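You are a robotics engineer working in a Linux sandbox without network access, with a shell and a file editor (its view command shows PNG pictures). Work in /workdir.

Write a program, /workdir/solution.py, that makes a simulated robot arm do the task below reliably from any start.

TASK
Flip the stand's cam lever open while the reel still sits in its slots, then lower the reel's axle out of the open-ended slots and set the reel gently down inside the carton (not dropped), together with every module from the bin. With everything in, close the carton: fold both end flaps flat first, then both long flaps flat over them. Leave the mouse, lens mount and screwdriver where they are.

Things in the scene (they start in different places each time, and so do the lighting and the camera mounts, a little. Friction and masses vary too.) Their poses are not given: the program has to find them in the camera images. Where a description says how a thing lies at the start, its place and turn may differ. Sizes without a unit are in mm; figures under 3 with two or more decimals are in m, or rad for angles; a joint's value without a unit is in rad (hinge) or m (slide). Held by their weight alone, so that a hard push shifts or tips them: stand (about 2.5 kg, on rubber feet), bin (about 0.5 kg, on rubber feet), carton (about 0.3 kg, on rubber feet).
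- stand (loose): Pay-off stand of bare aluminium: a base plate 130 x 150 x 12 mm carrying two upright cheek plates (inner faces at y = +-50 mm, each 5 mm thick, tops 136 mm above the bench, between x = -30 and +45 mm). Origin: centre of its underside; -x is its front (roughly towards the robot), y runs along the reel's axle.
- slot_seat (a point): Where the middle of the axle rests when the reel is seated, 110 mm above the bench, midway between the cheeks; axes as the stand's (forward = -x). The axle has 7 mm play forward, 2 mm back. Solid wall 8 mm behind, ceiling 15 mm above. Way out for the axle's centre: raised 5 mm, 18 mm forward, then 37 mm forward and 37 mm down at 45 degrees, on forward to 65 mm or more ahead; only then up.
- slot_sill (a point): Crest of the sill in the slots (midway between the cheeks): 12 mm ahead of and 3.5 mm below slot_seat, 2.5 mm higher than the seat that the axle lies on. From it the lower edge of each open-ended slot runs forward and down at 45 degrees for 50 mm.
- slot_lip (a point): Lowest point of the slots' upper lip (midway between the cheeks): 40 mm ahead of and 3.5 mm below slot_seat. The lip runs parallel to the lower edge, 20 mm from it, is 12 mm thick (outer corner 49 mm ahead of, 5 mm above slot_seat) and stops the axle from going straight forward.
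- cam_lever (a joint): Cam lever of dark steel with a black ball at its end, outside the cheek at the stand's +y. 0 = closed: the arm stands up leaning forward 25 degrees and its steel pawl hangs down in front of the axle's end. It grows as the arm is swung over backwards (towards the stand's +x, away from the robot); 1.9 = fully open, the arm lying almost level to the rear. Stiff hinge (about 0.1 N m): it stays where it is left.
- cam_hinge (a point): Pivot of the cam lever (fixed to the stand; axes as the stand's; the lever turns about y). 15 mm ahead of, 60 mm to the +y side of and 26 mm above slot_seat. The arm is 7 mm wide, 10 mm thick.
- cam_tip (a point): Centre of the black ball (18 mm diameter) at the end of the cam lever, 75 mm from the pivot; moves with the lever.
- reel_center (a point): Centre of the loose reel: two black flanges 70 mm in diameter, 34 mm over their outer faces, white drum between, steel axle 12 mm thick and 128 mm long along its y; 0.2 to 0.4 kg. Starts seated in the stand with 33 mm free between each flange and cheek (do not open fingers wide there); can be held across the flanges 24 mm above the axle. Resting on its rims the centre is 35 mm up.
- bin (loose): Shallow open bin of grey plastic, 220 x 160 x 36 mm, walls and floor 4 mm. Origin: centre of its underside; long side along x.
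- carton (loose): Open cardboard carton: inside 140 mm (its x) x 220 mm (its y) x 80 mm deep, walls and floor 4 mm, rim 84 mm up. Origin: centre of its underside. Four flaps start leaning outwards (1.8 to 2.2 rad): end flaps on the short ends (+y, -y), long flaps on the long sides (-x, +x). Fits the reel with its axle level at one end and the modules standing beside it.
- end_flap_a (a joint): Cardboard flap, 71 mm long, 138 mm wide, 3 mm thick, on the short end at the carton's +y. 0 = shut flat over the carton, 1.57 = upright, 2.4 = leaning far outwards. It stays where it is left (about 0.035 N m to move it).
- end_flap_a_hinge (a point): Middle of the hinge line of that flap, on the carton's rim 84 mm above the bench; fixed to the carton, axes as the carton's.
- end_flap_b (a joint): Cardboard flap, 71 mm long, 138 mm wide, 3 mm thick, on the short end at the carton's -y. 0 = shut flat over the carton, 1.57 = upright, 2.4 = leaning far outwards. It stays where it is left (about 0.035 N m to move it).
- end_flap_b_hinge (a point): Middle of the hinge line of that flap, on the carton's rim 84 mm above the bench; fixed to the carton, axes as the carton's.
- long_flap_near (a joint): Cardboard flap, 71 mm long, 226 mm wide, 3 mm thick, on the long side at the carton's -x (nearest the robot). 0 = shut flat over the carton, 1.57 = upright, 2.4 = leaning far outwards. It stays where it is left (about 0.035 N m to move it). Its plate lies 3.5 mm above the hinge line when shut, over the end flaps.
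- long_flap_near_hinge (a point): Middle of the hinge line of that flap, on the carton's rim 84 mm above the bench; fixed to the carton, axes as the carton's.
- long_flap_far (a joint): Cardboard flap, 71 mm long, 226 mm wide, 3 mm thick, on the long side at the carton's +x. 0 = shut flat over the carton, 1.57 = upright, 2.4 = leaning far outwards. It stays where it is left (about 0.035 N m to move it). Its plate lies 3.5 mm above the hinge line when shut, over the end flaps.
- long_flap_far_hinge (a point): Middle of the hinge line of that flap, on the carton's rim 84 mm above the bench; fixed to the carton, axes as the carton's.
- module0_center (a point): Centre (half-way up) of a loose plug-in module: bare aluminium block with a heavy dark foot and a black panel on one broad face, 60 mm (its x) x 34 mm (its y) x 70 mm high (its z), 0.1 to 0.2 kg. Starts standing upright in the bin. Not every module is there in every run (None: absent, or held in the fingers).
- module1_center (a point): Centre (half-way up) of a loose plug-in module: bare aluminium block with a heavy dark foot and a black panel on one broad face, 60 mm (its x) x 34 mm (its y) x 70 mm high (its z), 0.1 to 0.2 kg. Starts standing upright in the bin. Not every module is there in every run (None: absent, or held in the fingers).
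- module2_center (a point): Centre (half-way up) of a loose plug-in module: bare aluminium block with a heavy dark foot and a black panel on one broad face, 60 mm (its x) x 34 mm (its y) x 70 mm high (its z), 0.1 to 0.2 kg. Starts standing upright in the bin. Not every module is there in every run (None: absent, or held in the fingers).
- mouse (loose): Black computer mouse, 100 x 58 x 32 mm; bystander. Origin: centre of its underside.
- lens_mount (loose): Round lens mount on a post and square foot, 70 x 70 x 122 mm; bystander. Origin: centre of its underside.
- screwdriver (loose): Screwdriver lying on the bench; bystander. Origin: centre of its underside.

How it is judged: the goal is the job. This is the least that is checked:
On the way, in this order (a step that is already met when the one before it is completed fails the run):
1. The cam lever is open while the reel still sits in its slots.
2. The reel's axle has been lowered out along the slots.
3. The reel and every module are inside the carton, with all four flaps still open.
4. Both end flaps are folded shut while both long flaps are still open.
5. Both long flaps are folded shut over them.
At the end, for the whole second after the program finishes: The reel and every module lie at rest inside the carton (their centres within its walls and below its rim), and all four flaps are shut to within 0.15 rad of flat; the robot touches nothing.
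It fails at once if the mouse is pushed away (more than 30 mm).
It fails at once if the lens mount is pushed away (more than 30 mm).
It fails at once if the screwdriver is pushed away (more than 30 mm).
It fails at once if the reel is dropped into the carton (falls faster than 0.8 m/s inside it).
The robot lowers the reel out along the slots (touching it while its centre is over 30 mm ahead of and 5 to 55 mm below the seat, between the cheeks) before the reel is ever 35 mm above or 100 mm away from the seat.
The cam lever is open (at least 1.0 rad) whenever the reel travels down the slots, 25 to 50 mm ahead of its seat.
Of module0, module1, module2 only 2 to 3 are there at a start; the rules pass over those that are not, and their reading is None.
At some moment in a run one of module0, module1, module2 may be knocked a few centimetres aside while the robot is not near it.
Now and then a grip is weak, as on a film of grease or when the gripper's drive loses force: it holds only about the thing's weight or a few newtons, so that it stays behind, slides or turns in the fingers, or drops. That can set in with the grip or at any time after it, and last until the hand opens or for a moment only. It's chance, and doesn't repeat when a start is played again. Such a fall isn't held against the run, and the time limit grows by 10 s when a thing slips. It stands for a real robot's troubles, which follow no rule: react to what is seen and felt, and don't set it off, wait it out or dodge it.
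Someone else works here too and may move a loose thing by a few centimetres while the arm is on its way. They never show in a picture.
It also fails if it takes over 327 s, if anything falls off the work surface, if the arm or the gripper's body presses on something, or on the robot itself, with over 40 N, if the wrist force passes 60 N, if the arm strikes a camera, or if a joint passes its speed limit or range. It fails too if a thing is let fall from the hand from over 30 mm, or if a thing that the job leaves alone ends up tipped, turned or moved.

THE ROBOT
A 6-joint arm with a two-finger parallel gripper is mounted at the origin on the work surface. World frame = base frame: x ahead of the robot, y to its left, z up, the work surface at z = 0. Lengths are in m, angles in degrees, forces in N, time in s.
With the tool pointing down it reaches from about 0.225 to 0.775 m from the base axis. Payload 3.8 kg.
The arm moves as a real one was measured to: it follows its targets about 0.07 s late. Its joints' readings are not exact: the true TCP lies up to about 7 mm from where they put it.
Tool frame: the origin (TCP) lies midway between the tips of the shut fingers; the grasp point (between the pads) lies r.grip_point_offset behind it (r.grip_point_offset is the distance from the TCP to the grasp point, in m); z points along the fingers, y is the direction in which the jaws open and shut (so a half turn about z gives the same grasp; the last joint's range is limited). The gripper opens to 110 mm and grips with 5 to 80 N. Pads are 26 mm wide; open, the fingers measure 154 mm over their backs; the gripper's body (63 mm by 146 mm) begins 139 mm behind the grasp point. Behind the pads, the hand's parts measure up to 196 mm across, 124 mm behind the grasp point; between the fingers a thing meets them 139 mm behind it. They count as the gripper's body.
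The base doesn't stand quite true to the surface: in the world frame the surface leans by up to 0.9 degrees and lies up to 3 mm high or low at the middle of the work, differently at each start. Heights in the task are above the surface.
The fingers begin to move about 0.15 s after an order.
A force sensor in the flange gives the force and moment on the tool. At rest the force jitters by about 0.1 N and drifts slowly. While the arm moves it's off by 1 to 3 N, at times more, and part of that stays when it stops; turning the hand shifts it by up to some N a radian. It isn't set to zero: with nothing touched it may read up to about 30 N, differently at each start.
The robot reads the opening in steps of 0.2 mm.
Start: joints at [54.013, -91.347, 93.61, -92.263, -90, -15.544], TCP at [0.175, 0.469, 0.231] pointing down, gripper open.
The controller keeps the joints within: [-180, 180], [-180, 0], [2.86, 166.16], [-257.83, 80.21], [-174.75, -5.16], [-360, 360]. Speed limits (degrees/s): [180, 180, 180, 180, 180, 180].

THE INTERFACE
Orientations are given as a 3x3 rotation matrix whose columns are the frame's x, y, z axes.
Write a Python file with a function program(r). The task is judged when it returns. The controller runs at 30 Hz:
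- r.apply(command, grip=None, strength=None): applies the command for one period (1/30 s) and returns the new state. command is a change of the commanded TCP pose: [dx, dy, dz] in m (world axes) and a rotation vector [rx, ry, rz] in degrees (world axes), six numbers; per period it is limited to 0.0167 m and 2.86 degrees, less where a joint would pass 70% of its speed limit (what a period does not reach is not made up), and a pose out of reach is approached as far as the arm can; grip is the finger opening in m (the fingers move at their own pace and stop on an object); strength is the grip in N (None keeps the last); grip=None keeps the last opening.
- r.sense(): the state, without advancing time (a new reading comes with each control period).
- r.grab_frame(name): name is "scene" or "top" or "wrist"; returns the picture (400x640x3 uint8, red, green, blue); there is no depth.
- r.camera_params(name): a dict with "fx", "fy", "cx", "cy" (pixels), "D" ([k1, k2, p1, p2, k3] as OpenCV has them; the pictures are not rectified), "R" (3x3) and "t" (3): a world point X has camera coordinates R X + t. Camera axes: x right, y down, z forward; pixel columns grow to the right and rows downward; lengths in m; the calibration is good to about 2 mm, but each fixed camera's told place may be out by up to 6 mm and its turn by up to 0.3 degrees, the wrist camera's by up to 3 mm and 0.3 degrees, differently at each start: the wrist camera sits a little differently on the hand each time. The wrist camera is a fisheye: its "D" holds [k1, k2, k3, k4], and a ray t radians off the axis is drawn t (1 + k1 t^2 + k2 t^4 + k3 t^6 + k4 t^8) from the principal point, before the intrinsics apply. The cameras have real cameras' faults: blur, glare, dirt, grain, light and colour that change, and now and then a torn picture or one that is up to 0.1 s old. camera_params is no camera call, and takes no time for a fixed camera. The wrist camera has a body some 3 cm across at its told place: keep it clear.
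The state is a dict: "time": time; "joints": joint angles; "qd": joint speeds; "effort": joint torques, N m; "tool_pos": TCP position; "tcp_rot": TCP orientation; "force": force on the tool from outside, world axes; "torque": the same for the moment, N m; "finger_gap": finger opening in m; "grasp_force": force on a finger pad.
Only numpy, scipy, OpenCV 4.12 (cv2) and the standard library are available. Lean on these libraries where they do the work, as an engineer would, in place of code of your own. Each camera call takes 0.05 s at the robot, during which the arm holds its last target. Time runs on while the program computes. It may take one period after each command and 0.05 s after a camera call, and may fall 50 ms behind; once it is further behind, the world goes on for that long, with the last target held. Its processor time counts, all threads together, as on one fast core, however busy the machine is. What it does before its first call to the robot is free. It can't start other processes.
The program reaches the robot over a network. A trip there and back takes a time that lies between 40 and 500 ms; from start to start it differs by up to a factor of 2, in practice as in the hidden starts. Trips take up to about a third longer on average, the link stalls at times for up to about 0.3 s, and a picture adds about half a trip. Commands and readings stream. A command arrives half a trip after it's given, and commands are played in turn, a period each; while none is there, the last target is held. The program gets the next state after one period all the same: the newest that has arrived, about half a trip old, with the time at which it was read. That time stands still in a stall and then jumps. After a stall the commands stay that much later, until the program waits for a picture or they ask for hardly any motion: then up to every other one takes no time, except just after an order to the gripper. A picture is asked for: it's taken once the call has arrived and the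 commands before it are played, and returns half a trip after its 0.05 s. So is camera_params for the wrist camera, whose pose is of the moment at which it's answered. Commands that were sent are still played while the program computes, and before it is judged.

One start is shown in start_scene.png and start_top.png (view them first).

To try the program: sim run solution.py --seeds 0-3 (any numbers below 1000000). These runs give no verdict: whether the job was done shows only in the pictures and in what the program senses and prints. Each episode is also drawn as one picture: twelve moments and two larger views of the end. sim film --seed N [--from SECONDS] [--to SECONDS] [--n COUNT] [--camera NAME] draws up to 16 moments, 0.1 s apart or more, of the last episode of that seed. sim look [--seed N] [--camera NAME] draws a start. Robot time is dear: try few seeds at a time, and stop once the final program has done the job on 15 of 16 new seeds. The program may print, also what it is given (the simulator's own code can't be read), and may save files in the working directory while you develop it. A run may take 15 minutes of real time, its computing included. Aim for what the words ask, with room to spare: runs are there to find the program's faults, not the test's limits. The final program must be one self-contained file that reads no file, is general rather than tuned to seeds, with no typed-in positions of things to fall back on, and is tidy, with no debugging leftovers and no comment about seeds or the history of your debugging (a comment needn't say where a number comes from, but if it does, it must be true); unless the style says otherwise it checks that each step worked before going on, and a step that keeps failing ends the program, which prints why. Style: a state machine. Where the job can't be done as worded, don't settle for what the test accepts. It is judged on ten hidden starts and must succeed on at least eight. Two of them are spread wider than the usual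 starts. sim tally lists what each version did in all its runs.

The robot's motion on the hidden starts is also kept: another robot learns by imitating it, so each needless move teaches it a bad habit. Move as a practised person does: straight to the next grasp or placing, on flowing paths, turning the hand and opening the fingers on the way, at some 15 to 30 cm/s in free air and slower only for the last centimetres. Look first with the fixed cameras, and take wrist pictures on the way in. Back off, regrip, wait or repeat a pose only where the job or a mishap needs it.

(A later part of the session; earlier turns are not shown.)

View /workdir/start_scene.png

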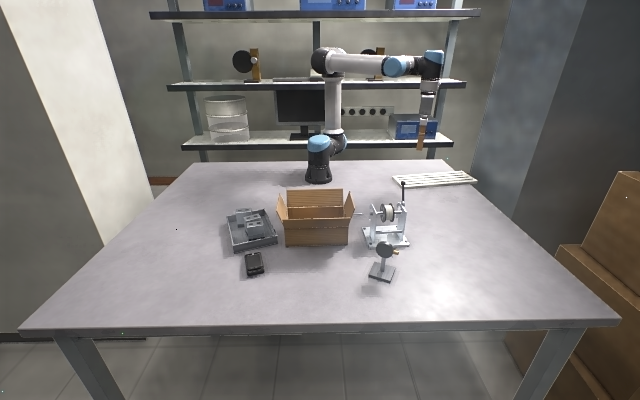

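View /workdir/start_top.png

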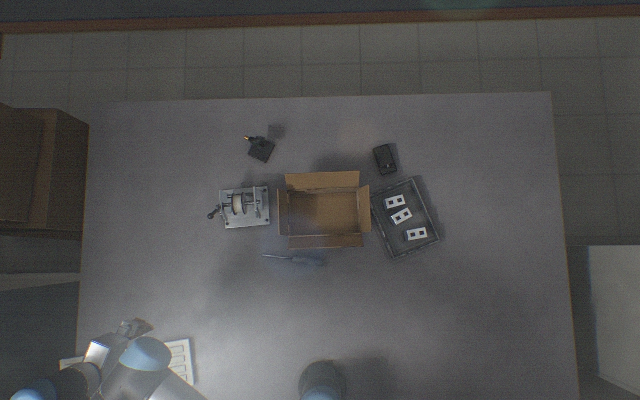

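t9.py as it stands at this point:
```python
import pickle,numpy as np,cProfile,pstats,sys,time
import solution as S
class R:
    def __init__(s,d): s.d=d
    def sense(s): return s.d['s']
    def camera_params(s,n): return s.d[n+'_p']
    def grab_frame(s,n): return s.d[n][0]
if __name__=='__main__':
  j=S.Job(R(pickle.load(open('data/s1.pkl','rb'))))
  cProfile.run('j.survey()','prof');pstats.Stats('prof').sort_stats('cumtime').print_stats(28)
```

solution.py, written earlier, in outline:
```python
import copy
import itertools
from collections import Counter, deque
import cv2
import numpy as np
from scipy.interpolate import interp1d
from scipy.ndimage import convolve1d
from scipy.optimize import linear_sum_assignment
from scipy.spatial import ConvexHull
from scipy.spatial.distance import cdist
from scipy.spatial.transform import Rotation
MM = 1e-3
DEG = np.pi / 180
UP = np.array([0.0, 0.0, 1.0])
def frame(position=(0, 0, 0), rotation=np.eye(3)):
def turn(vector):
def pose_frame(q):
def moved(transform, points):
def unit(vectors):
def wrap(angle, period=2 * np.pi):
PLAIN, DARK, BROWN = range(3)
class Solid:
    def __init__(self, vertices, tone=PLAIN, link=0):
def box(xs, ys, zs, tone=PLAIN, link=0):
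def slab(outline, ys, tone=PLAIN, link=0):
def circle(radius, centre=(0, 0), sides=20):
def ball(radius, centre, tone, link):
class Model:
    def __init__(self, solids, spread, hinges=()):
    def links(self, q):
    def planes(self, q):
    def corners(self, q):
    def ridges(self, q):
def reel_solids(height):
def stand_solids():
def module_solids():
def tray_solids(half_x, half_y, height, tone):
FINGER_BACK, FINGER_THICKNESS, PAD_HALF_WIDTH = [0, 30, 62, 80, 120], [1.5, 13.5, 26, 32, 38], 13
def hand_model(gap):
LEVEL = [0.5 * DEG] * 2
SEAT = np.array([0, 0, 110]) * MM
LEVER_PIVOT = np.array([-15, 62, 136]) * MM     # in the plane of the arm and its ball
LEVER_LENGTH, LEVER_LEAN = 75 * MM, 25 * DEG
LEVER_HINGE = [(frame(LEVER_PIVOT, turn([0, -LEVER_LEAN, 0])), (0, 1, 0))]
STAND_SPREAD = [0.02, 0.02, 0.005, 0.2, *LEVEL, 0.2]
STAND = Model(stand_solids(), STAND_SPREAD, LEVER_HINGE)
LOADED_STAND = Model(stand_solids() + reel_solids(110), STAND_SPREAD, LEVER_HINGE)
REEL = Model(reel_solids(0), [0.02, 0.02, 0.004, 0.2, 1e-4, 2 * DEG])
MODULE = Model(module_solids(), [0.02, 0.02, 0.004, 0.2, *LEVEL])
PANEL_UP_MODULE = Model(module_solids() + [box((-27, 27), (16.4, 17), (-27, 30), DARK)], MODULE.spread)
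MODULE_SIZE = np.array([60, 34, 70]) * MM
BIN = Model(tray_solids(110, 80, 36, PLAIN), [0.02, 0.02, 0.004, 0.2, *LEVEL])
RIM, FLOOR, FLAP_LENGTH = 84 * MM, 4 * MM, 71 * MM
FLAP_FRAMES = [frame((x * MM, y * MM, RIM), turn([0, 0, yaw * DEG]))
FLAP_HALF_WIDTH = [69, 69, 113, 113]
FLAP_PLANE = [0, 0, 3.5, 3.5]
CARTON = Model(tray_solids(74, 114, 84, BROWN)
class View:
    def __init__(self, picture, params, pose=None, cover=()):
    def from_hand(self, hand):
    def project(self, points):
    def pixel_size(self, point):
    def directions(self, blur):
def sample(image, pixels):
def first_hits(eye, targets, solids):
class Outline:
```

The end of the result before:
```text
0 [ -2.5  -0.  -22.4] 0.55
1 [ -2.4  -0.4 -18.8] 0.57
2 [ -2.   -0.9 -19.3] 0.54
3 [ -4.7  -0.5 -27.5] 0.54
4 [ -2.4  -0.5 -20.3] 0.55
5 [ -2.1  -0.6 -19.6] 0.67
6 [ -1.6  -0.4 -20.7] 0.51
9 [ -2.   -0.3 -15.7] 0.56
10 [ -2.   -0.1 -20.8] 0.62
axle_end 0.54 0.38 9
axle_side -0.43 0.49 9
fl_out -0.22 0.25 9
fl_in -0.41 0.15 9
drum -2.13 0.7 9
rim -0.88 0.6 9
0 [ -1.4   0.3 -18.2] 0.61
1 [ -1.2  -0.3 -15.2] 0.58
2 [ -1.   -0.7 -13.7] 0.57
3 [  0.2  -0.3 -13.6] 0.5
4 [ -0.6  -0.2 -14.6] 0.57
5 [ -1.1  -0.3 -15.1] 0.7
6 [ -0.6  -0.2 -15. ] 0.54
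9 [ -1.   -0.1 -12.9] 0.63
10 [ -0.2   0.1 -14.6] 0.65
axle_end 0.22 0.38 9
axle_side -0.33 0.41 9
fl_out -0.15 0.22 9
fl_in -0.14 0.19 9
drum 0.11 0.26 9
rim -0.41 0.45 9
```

```bash
cd /workdir && cat > t10.py <<'P'
import pickle,numpy as np,sys
for s in sys.argv[1:]:
    G=pickle.load(open(f'data/run{s}.pkl','rb'));S=G['steps']
    for i,(c,k,st) in enumerate(S):
        if k.get('grip')==0.0 and k.get('strength') in (14,20):
            print(s,f"t={st['time']:.1f} k={k['strength']}",' '.join(f"{x[2]['finger_gap']*1e3:.1f}/{x[2]['grasp_force']:.0f}" for x in S[i+7:i+20]),'|',' '.join(f"{x[2]['grasp_force']:.0f}" for x in S[i+20:i+130:4]))
P
python3 t10.py 0 1 2 3 4 5 6 7 9 10 | grep -v "/0 |" | cut -c1-230
python3 - <<'P'
import pickle,numpy as np,cv2
ims=[cv2.resize(pickle.load(open(f'/workdir/data/s{s}.pkl','rb'))['top'][0][:,:,::-1],(400,250),interpolation=cv2.INTER_AREA) for s in range(12,32)]
cv2.imwrite('/workdir/m1.png',np.vstack([np.hstack(ims[i:i+4]) for i in range(0,20,4)]))
P
```

View /workdir/m1.png

```text
0 t=13.0 k=20 52.0/0 49.0/0 40.5/0 32.4/20 32.4/20 32.4/20 32.4/20 32.4/20 32.4/20 32.4/20 32.4/20 32.4/20 32.4/20 | 20 20 20 20 20 20 20 20 20 20 20 20 20 20 20 20 20 20 20 20 20 20 20 20 20 20 20 20
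0 t=26.0 k=14 74.0/0 70.9/0 62.5/0 59.2/14 59.2/14 59.2/14 59.2/14 59.2/14 59.2/14 59.2/14 59.2/14 59.2/14 59.2/14 | 14 14 14 14 14 14 14 14 14 14 14 14 14 14 14 14 14 14 14 14 14 14 14 14 14 14 14 14
0 t=38.7 k=14 74.0/0 70.9/0 62.5/0 59.2/14 59.2/14 59.2/14 59.2/14 59.2/14 59.2/14 59.2/14 59.2/14 59.2/14 59.2/14 | 14 14 14 14 14 14 14 14 14 14 14 14 14 14 14 14 14 14 14 14 14 14 14 14 14 14 14 14
0 t=49.8 k=14 74.0/0 70.9/0 64.8/0 59.2/14 59.2/14 59.2/14 59.2/14 59.2/14 59.2/14 59.2/14 59.2/14 59.2/14 59.2/14 | 14 14 14 14 14 14 14 14 14 14 14 14 14 14 14 14 14 14 14 14 14 14 14 14 14 14 14 14
1 t=13.7 k=20 52.0/0 51.5/0 45.2/0 34.9/0 32.4/20 32.4/20 32.4/20 32.4/20 32.4/20 32.4/20 32.4/20 32.4/20 32.4/20 | 20 20 20 20 20 20 20 20 20 20 20 20 20 20 20 20 20 20 20 20 20 20 20 20 20 20 20 20
1 t=27.0 k=14 74.0/0 73.4/0 67.1/0 59.2/14 59.2/14 59.2/14 59.2/14 59.2/14 59.2/14 59.2/14 59.2/14 59.2/14 59.2/14 | 14 14 14 14 14 14 14 14 14 14 14 14 14 14 14 14 14 14 14 14 14 14 14 14 14 14 14 14
1 t=39.5 k=14 74.0/0 73.4/0 67.1/0 59.2/14 59.2/14 59.2/14 59.2/14 59.2/14 59.2/14 59.2/14 59.2/14 59.2/14 59.2/14 | 14 14 14 14 14 14 14 14 14 14 14 14 14 14 14 14 14 14 14 14 14 14 14 14 14 14 14 14
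1 t=51.1 k=14 74.0/0 73.4/0 67.1/0 59.2/14 59.2/14 59.2/14 59.2/14 59.2/14 59.2/14 59.2/14 59.2/14 59.2/14 59.2/14 | 14 14 14 14 14 14 14 14 14 14 14 14 14 14 14 14 14 14 14 14 14 14 14 14 14 14 14 14
2 t=12.1 k=20 51.5/0 45.2/0 34.9/2 32.6/20 32.6/20 32.6/20 32.6/20 32.6/20 32.6/20 32.6/20 32.6/20 32.6/20 32.6/20 | 20 20 20 20 20 20 20 20 20 20 20 20 20 20 20 20 20 20 20 20 20 20 20 20 20 20 20 20
2 t=24.3 k=14 74.0/0 70.9/0 62.5/0 59.2/14 59.2/14 59.2/14 59.2/14 59.2/14 59.2/14 59.2/14 59.2/14 59.2/14 59.2/14 | 14 14 14 14 14 14 14 14 14 14 14 14 14 14 14 14 14 14 14 14 14 14 14 14 14 14 14 6
2 t=34.8 k=14 74.0/0 69.1/0 59.8/3 59.2/14 59.2/14 59.2/14 59.2/14 59.2/14 59.2/14 59.2/14 59.2/14 59.2/14 59.2/14 | 14 14 14 14 14 14 14 14 14 14 14 14 14 14 14 14 14 14 14 14 14 14 14 14 14 14 6 6
3 t=15.6 k=20 52.0/0 52.0/0 51.5/0 45.2/0 34.9/0 32.4/20 32.4/20 32.4/20 32.4/20 32.4/20 32.4/20 32.4/20 32.4/20 | 20 20 20 20 20 20 20 20 20 20 20 20 20 20 20 20 20 20 20 20 20 20 20 20 20 20 20 20
3 t=29.0 k=14 74.0/0 74.0/0 73.4/0 67.1/0 59.2/14 59.2/14 59.2/14 59.2/14 59.2/14 59.2/14 59.2/14 59.2/14 59.2/14 | 14 14 14 14 14 14 14 14 14 14 14 14 14 14 14 14 14 14 14 14 14 14 14 14 14 14 14 14
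3 t=42.3 k=14 74.0/0 74.0/0 73.4/0 67.1/0 59.2/14 59.2/14 59.2/14 59.2/14 59.2/14 59.2/14 59.2/14 59.2/14 59.2/14 | 14 14 14 14 14 14 14 14 14 14 14 14 14 14 14 14 14 14 14 14 14 14 14 14 14 14 14 6
4 t=10.0 k=20 52.0/0 49.0/0 40.5/0 32.6/20 32.6/20 32.6/20 32.6/20 32.6/20 32.6/20 32.6/20 32.6/20 32.6/20 32.6/20 | 20 20 20 20 20 20 20 20 20 20 20 20 20 20 20 20 20 20 20 20 20 20 20 20 20 20 20 20
4 t=23.0 k=14 74.0/0 70.9/0 62.5/0 59.2/14 59.2/14 59.2/14 59.2/14 59.2/14 59.2/14 59.2/14 59.2/14 59.2/14 59.2/14 | 14 14 14 14 14 14 14 14 14 14 14 14 14 14 14 14 14 14 14 14 14 14 14 14 14 14 14 14
4 t=35.8 k=14 74.0/0 69.1/0 59.8/3 59.2/14 59.2/14 59.2/14 59.2/14 59.2/14 59.2/14 59.2/14 59.2/14 59.2/14 59.2/14 | 14 14 14 14 14 14 14 14 14 14 14 14 14 14 14 14 14 14 14 14 14 0 0 0 0 0 0 0
4 t=44.6 k=14 74.0/0 70.9/0 62.5/0 59.2/14 59.2/14 59.2/14 59.2/14 59.2/14 59.2/14 59.2/14 59.2/14 59.2/14 59.2/14 | 14 14 14 14 14 14 14 14 14 14 14 14 14 14 14 4 6 6 6 6 6 6 6 6 6 6 6 0
4 t=54.4 k=14 74.0/0 70.9/0 62.5/0 59.2/14 59.2/14 59.2/14 59.2/14 59.2/14 59.2/14 59.2/14 59.2/14 59.2/14 59.2/14 | 14 14 14 14 14 14 14 14 14 14 14 14 14 14 14 14 14 14 14 14 14 14 14 14 14 14 14 14
5 t=11.2 k=20 51.5/0 45.2/0 32.8/23 32.6/20 32.6/20 32.6/20 32.6/20 32.6/20 32.6/20 32.6/20 32.6/20 32.6/20 32.6/20 | 20 20 20 20 20 20 20 20 20 20 20 20 20 20 20 20 20 20 20 20 20 20 20 20 20 20 20 20
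5 t=24.2 k=14 72.4/0 64.8/0 59.2/14 59.2/14 59.2/14 59.2/14 59.2/14 59.2/14 59.2/14 59.2/14 59.2/14 59.2/14 59.2/14 | 14 14 14 0 0 0 0 0 0 0 0 0 0 0 0 0 0 0 0 0 0 0 0 0 0 0 0 0
5 t=29.6 k=14 73.4/0 67.1/0 59.2/14 59.2/14 59.2/14 59.2/14 59.2/14 59.2/14 59.2/14 59.2/14 59.2/14 59.2/14 59.2/14 | 14 14 14 14 14 14 14 14 14 14 14 14 14 14 14 14 14 14 14 14 14 14 14 14 14 14 14 14
5 t=40.8 k=14 70.9/0 64.8/0 59.2/14 59.2/14 59.2/14 59.2/14 59.2/14 59.2/14 59.2/14 59.2/14 59.2/14 59.2/14 59.2/14 | 14 14 14 14 14 14 14 14 14 14 14 14 14 14 14 14 14 14 14 14 14 14 14 14 14 14 14 14
5 t=50.7 k=14 70.9/0 62.5/0 59.2/14 59.2/14 59.2/14 59.2/14 59.2/14 59.2/14 59.2/14 59.2/14 59.2/14 59.2/14 59.2/14 | 14 14 14 14 14 14 14 14 14 14 14 14 14 14 14 14 14 14 14 14 14 14 14 14 14 14 14 6
6 t=10.5 k=20 52.0/0 49.0/0 40.5/0 32.4/20 32.2/20 32.2/20 32.2/20 32.2/20 32.2/20 32.2/20 32.2/20 32.2/20 32.2/20 | 20 20 20 20 20 20 20 20 20 20 20 20 20 20 20 20 20 20 20 20 20 20 20 20 20 20 20 20
6 t=23.5 k=14 74.0/0 70.9/0 62.5/0 59.0/14 59.0/14 59.0/14 59.4/10 59.4/9 59.4/9 59.4/9 59.4/9 59.4/9 59.4/9 | 9 14 14 14 14 14 14 14 14 14 14 14 14 14 14 14 14 14 14 14 14 0 0 0 0 0 0 0
6 t=33.1 k=14 74.0/0 70.9/0 62.5/0 59.0/14 59.0/14 59.0/14 59.0/14 59.0/14 59.0/14 59.0/14 59.0/14 59.0/14 59.0/14 | 14 14 14 14 14 14 14 14 14 14 14 14 14 14 14 6 6 6 6 6 6 6 6 6 0 0 0 0
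6 t=41.8 k=14 74.0/0 72.4/0 64.8/0 59.2/14 59.2/14 59.2/14 59.6/6 59.8/5 59.8/5 59.8/5 59.8/5 59.8/5 59.8/5 | 5 14 14 14 14 14 14 14 14 14 14 14 14 14 14 14 14 14 14 14 14 14 14 14 14 14 14 14
6 t=52.2 k=14 74.0/0 70.9/0 62.5/0 59.0/14 59.0/14 59.0/14 59.0/14 59.0/14 59.0/14 59.0/14 59.0/14 59.0/14 59.0/14 | 14 14 14 14 14 14 14 14 14 14 14 14 14 14 14 14 14 14 14 14 14 14 14 14 14 14 4 6
7 t=11.4 k=20 52.0/0 52.0/0 52.0/0 52.0/0 52.0/0 52.0/0 51.5/0 47.2/0 37.8/0 37.8/0 37.8/0 32.4/20 32.4/20 | 20 20 20 20 20 20 20 20 20 20 20 20 20 20 20 20 20 20 20 20 20 20 20 20 20 20 20 20
9 t=11.7 k=20 51.5/0 45.2/0 34.9/0 32.6/20 32.6/20 32.6/20 32.6/20 32.6/20 32.6/20 32.6/20 32.6/20 32.6/20 32.6/20 | 20 20 20 20 20 20 20 20 20 20 20 20 20 20 20 20 20 20 20 20 20 20 20 20 20 20 20 20
9 t=25.3 k=14 73.4/0 67.1/0 59.0/14 59.0/14 59.0/14 59.0/14 59.0/14 59.0/14 59.0/14 59.0/14 59.0/14 59.0/14 59.0/14 | 14 14 14 14 14 14 14 14 14 14 14 14 14 14 14 14 14 14 14 14 0 0 0 0 0 0 0 0
9 t=34.6 k=14 47.5/0 41.2/0 32.9/14 33.1/14 33.1/14 33.1/14 33.1/14 33.1/14 33.1/14 33.1/14 33.1/14 33.1/14 33.1/14 | 14 14 14 14 14 14 14 14 14 14 14 14 14 14 14 14 14 14 14 14 14 14 14 14 14 6 6 6
9 t=47.3 k=14 73.4/0 69.1/0 59.0/15 59.0/14 59.0/14 59.0/14 59.0/14 59.0/14 59.0/14 59.0/14 59.0/14 59.0/14 59.0/14 | 14 14 14 14 14 14 14 14 14 14 14 14 14 14 14 14 14 14 14 14 14 14 14 14 14 14 14 14
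10 t=9.4 k=20 51.5/0 45.2/0 34.9/0 32.6/20 32.6/20 32.6/20 32.6/20 32.6/20 32.6/20 32.6/20 32.6/20 32.6/20 32.6/20 | 20 20 20 20 20 20 20 20 20 20 20 20 20 20 20 20 20 20 20 20 20 20 20 20 20 20 20 20
10 t=22.4 k=14 73.4/0 67.1/0 59.0/14 59.2/14 59.2/14 59.2/14 59.2/14 59.2/14 59.2/14 59.2/14 59.2/14 59.2/14 59.2/14 | 14 14 14 14 14 14 14 14 14 14 14 0 0 0 0 0 0 0 0 0 0 0 0 0 0 0 0 0
10 t=29.2 k=14 72.4/0 64.8/0 59.0/14 59.0/14 59.0/14 59.0/14 59.0/14 59.0/14 59.0/14 59.0/14 59.0/14 59.0/14 59.0/14 | 14 14 14 14 14 14 14 14 14 14 14 14 14 14 14 14 14 14 14 14 14 14 14 14 14 6 6 6
10 t=40.9 k=14 73.4/0 67.1/0 59.0/14 59.2/14 59.2/14 59.2/14 59.2/14 59.2/14 59.2/14 59.2/14 59.2/14 59.2/14 59.2/14 | 14 14 14 14 14 14 14 14 14 14 14 14 14 14 14 14 14 14 14 14 14 14 14 14 14 14 14 14
```

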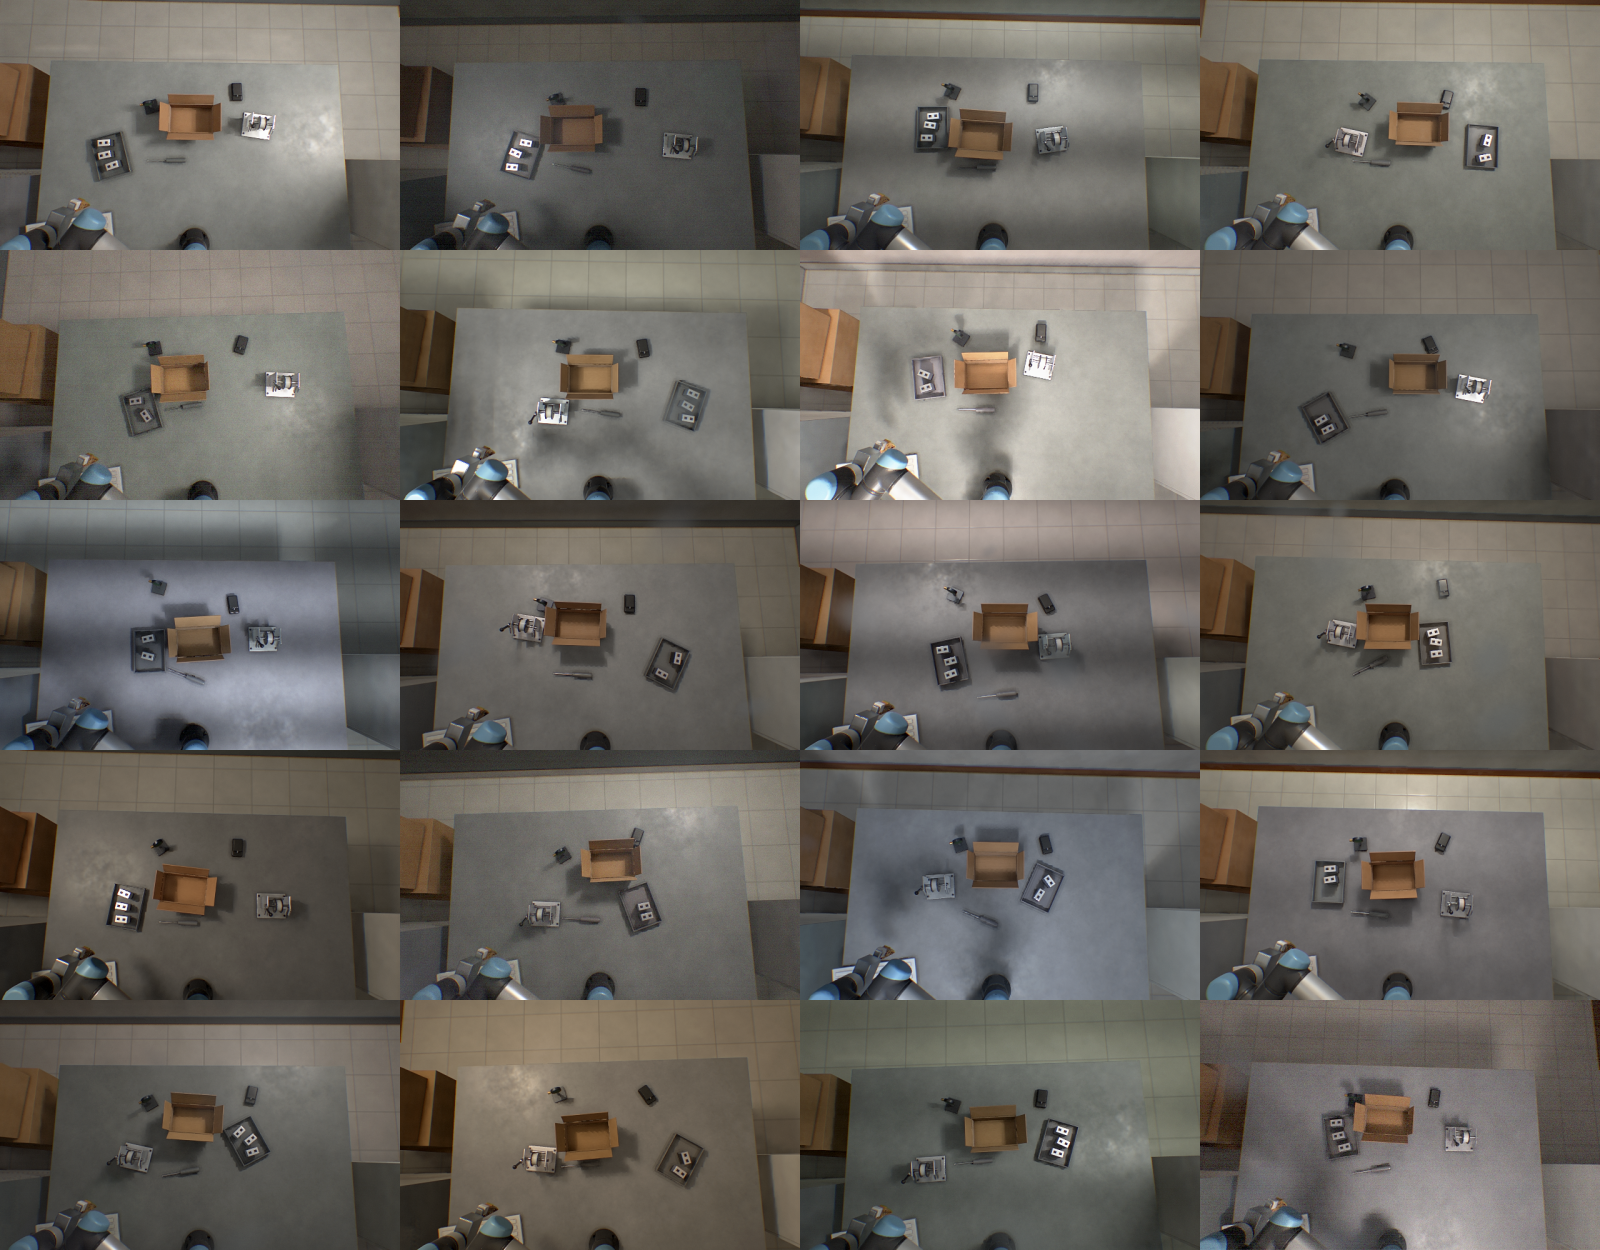

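```bash
cd /workdir && python3 - <<'P'
import pickle,numpy as np
import solution as S
from t9 import R
np.set_printoptions(precision=3,suppress=True)
j=S.Job(R(pickle.load(open('data/s1.pkl','rb'))));print(j.mount, j.arm.pose)
for s in range(40):
    j=S.Job(R(pickle.load(open(f'data/s{s}.pkl','rb'))))
    import time;t=time.process_time();n=j.survey();t=time.process_time()-t
    rooms=[max(g[-1] for g in j.grasps(th))*1e3 for th in j.things]
    longr=[[g[-1] for g in j.grasps(th)][0]*1e3 for th in j.things]
    print(s,n.__name__,f'{t:.1f}s',j.carton[:2],np.degrees(j.carton[3]).round(),j.carton[6:].round(1),j.stand[:2],np.degrees(j.stand[3]).round(),np.round(rooms),np.round(longr))
P
```

```text
[[-0.    -0.969 -0.246  0.08 ]
 [-1.     0.     0.     0.01 ]
 [ 0.     0.246 -0.969  0.221]
 [ 0.     0.     0.     1.   ]] [ 0.175  0.469  0.231  1.214 -0.     0.   ]
0 open_lever 1.9s [ 0.597 -0.036] 4.0 [2.2 1.9 2.  1.9] [0.58  0.244] -11.0 [13. 26. 17.] [13. 26. 17.]
1 open_lever 1.8s [0.642 0.079] -4.0 [2.1 2.  2.  2.1] [ 0.587 -0.223] 11.0 [26. 27. 26.] [26. 27. 26.]
2 open_lever 1.7s [ 0.502 -0.117] 5.0 [2.1 2.  2.1 1.9] [0.558 0.289] -10.0 [27. 26.] [27. 26.]
3 open_lever 1.8s [0.507 0.121] -3.0 [2.  2.1 2.2 1.9] [ 0.522 -0.396] 3.0 [26. 27.] [26. 27.]
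4 open_lever 2.0s [0.589 0.134] 5.0 [1.9 1.9 1.9 2.2] [0.481 0.43 ] -11.0 [25. 26. 25.] [25. 26. 25.]
5 open_lever 2.5s [0.637 0.009] -1.0 [2.1 2.  2.  1.9] [ 0.429 -0.264] -6.0 [26. 26. 27.] [26. 26. 27.]
6 open_lever 2.7s [ 0.617 -0.054] -5.0 [2.2 2.2 1.9 1.9] [0.579 0.214] -3.0 [23. 26. 27.] [23. 26. 27.]
7 open_lever 3.2s [ 0.518 -0.022] 6.0 [2.  2.2 1.9 2.1] [ 0.577 -0.333] -6.0 [27. 29.] [27. 26.]
8 open_lever 3.1s [ 0.578 -0.088] -3.0 [2.1 2.  2.  2. ] [0.483 0.248] 7.0 [38. 29.] [26. 29.]
9 open_lever 3.1s [ 0.631 -0.016] -2.0 [2.2 2.1 1.9 1.9] [ 0.407 -0.376] 7.0 [26. 26.] [26. 26.]
10 open_lever 3.1s [0.554 0.022] -4.0 [2.  2.1 2.  2.1] [0.539 0.298] -9.0 [27. 30.] [27. 26.]
11 open_lever 2.6s [ 0.628 -0.022] 2.0 [2.2 2.1 2.  1.9] [0.43  0.218] -12.0 [22. 26.] [22.  1.]
12 open_lever 2.5s [0.625 0.026] -0.0 [2.2 2.1 2.1 2.1] [ 0.601 -0.325] -8.0 [29. 27. 27.] [29. 27. 27.]
13 open_lever 3.0s [0.564 0.128] 0.0 [2.1 2.1 2.  2.2] [ 0.484 -0.418] -6.0 [26. 15. 26.] [26. 15. 26.]
14 open_lever 2.5s [0.514 0.073] -3.0 [2.1 2.1 2.1 2.3] [ 0.507 -0.293] 9.0 [12.  9. 31.] [12.  9. 31.]
15 open_lever 1.8s [ 0.569 -0.092] -1.0 [2.1 2.  1.8 2.2] [0.495 0.259] -11.0 [31. 27.] [15. 27.]
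16 open_lever 1.7s [0.587 0.091] 2.0 [2.  1.9 2.2 2. ] [ 0.553 -0.425] -2.0 [26. 26.] [26. 17.]
17 open_lever 1.9s [0.562 0.051] 1.0 [2.  1.8 2.  2. ] [0.391 0.247] -3.0 [22. 15. 26.] [22. 15. 26.]
18 open_lever 2.3s [0.572 0.073] 3.0 [2.1 2.1 1.9 1.9] [ 0.636 -0.207] -10.0 [18. 27.] [18. 27.]
19 open_lever 1.9s [ 0.597 -0.103] 0.0 [1.9 2.  1.8 1.9] [ 0.542 -0.399] -11.0 [24. 24.] [24. 24.]
20 open_lever 2.0s [ 0.497 -0.025] 3.0 [2.1 2.1 1.9 2.2] [ 0.512 -0.371] 1.0 [27. 29.] [27. 29.]
21 open_lever 2.1s [0.614 0.081] -3.0 [2.1 1.9 2.  1.9] [0.607 0.338] -11.0 [27. 26.] [27. 26.]
22 open_lever 2.4s [ 0.575 -0.02 ] -1.0 [2.1 2.3 2.1 2. ] [ 0.486 -0.276] 4.0 [27. 27. 26.] [27. 27. 26.]
23 open_lever 2.4s [0.563 0.045] 0.0 [2.1 2.1 2.1 2. ] [0.531 0.284] -9.0 [ 9. 24.  6.] [ 9. 24.  6.]
24 open_lever 1.7s [0.517 0.088] -5.0 [1.9 2.2 2.2 2. ] [ 0.447 -0.37 ] -1.0 [26. 27. 27.] [26. 27. 27.]
25 open_lever 1.7s [ 0.628 -0.08 ] 1.0 [2.2 1.9 1.9 2. ] [0.378 0.279] -3.0 [21. 21.] [21. 21.]
26 open_lever 1.7s [0.623 0.018] 0.0 [2.  1.9 2.2 2.1] [0.521 0.315] 6.0 [26. 36.] [26. 14.]
27 open_lever 2.1s [0.57  0.032] 3.0 [2.1 2.2 2.2 2.1] [ 0.435 -0.3  ] -4.0 [25. 24.] [25. 24.]
28 open_lever 2.1s [0.634 0.047] -3.0 [1.9 2.2 2.2 2.2] [0.436 0.345] -11.0 [23. 14. 26.] [23. 14. 26.]
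29 open_lever 2.8s [0.54  0.069] 4.0 [2.1 2.1 2.2 1.9] [0.429 0.317] -6.0 [18. 27.] [15. 27.]
30 open_lever 2.3s [0.566 0.014] 1.0 [1.9 2.2 1.9 2.2] [0.389 0.349] 3.0 [23. 24. 20.] [23. 24. 20.]
31 open_lever 2.0s [0.633 0.039] -2.0 [2.2 1.9 2.2 2.1] [ 0.554 -0.351] -1.0 [24. 23. 14.] [24. 23. 14.]
32 open_lever 2.1s [0.561 0.056] -1.0 [2.1 2.  1.9 2. ] [ 0.593 -0.346] -6.0 [26. 21.] [26. 15.]
33 open_lever 3.0s [0.611 0.002] 3.0 [2.  2.1 2.1 2.2] [ 0.489 -0.238] -6.0 [29. 25. 22.] [29. 25. 22.]
34 open_lever 3.0s [ 0.564 -0.098] 5.0 [2.  1.9 1.8 2.2] [0.442 0.277] 4.0 [27. 30. 26.] [27. 30. 26.]
35 open_lever 3.0s [0.542 0.08 ] -5.0 [1.9 2.1 2.1 2.2] [ 0.572 -0.34 ] 11.0 [18. 27. 16.] [18. 27. 16.]
36 open_lever 3.1s [0.635 0.086] -4.0 [2.  2.  2.  2.2] [0.374 0.267] -3.0 [26. 27.] [26.  4.]
37 open_lever 2.9s [0.617 0.013] -3.0 [1.8 2.1 2.2 2.2] [ 0.474 -0.389] 6.0 [27. 26.] [27. 26.]
38 open_lever 2.0s [ 0.614 -0.009] -1.0 [2.  1.9 1.9 2.1] [0.448 0.208] 3.0 [29. 27. 27.] [29. 27. 27.]
39 open_lever 1.6s [0.53  0.102] 1.0 [2.1 2.3 1.9 1.9] [ 0.47 -0.38] -4.0 [14. 26.  9.] [14. 26.  9.]
```

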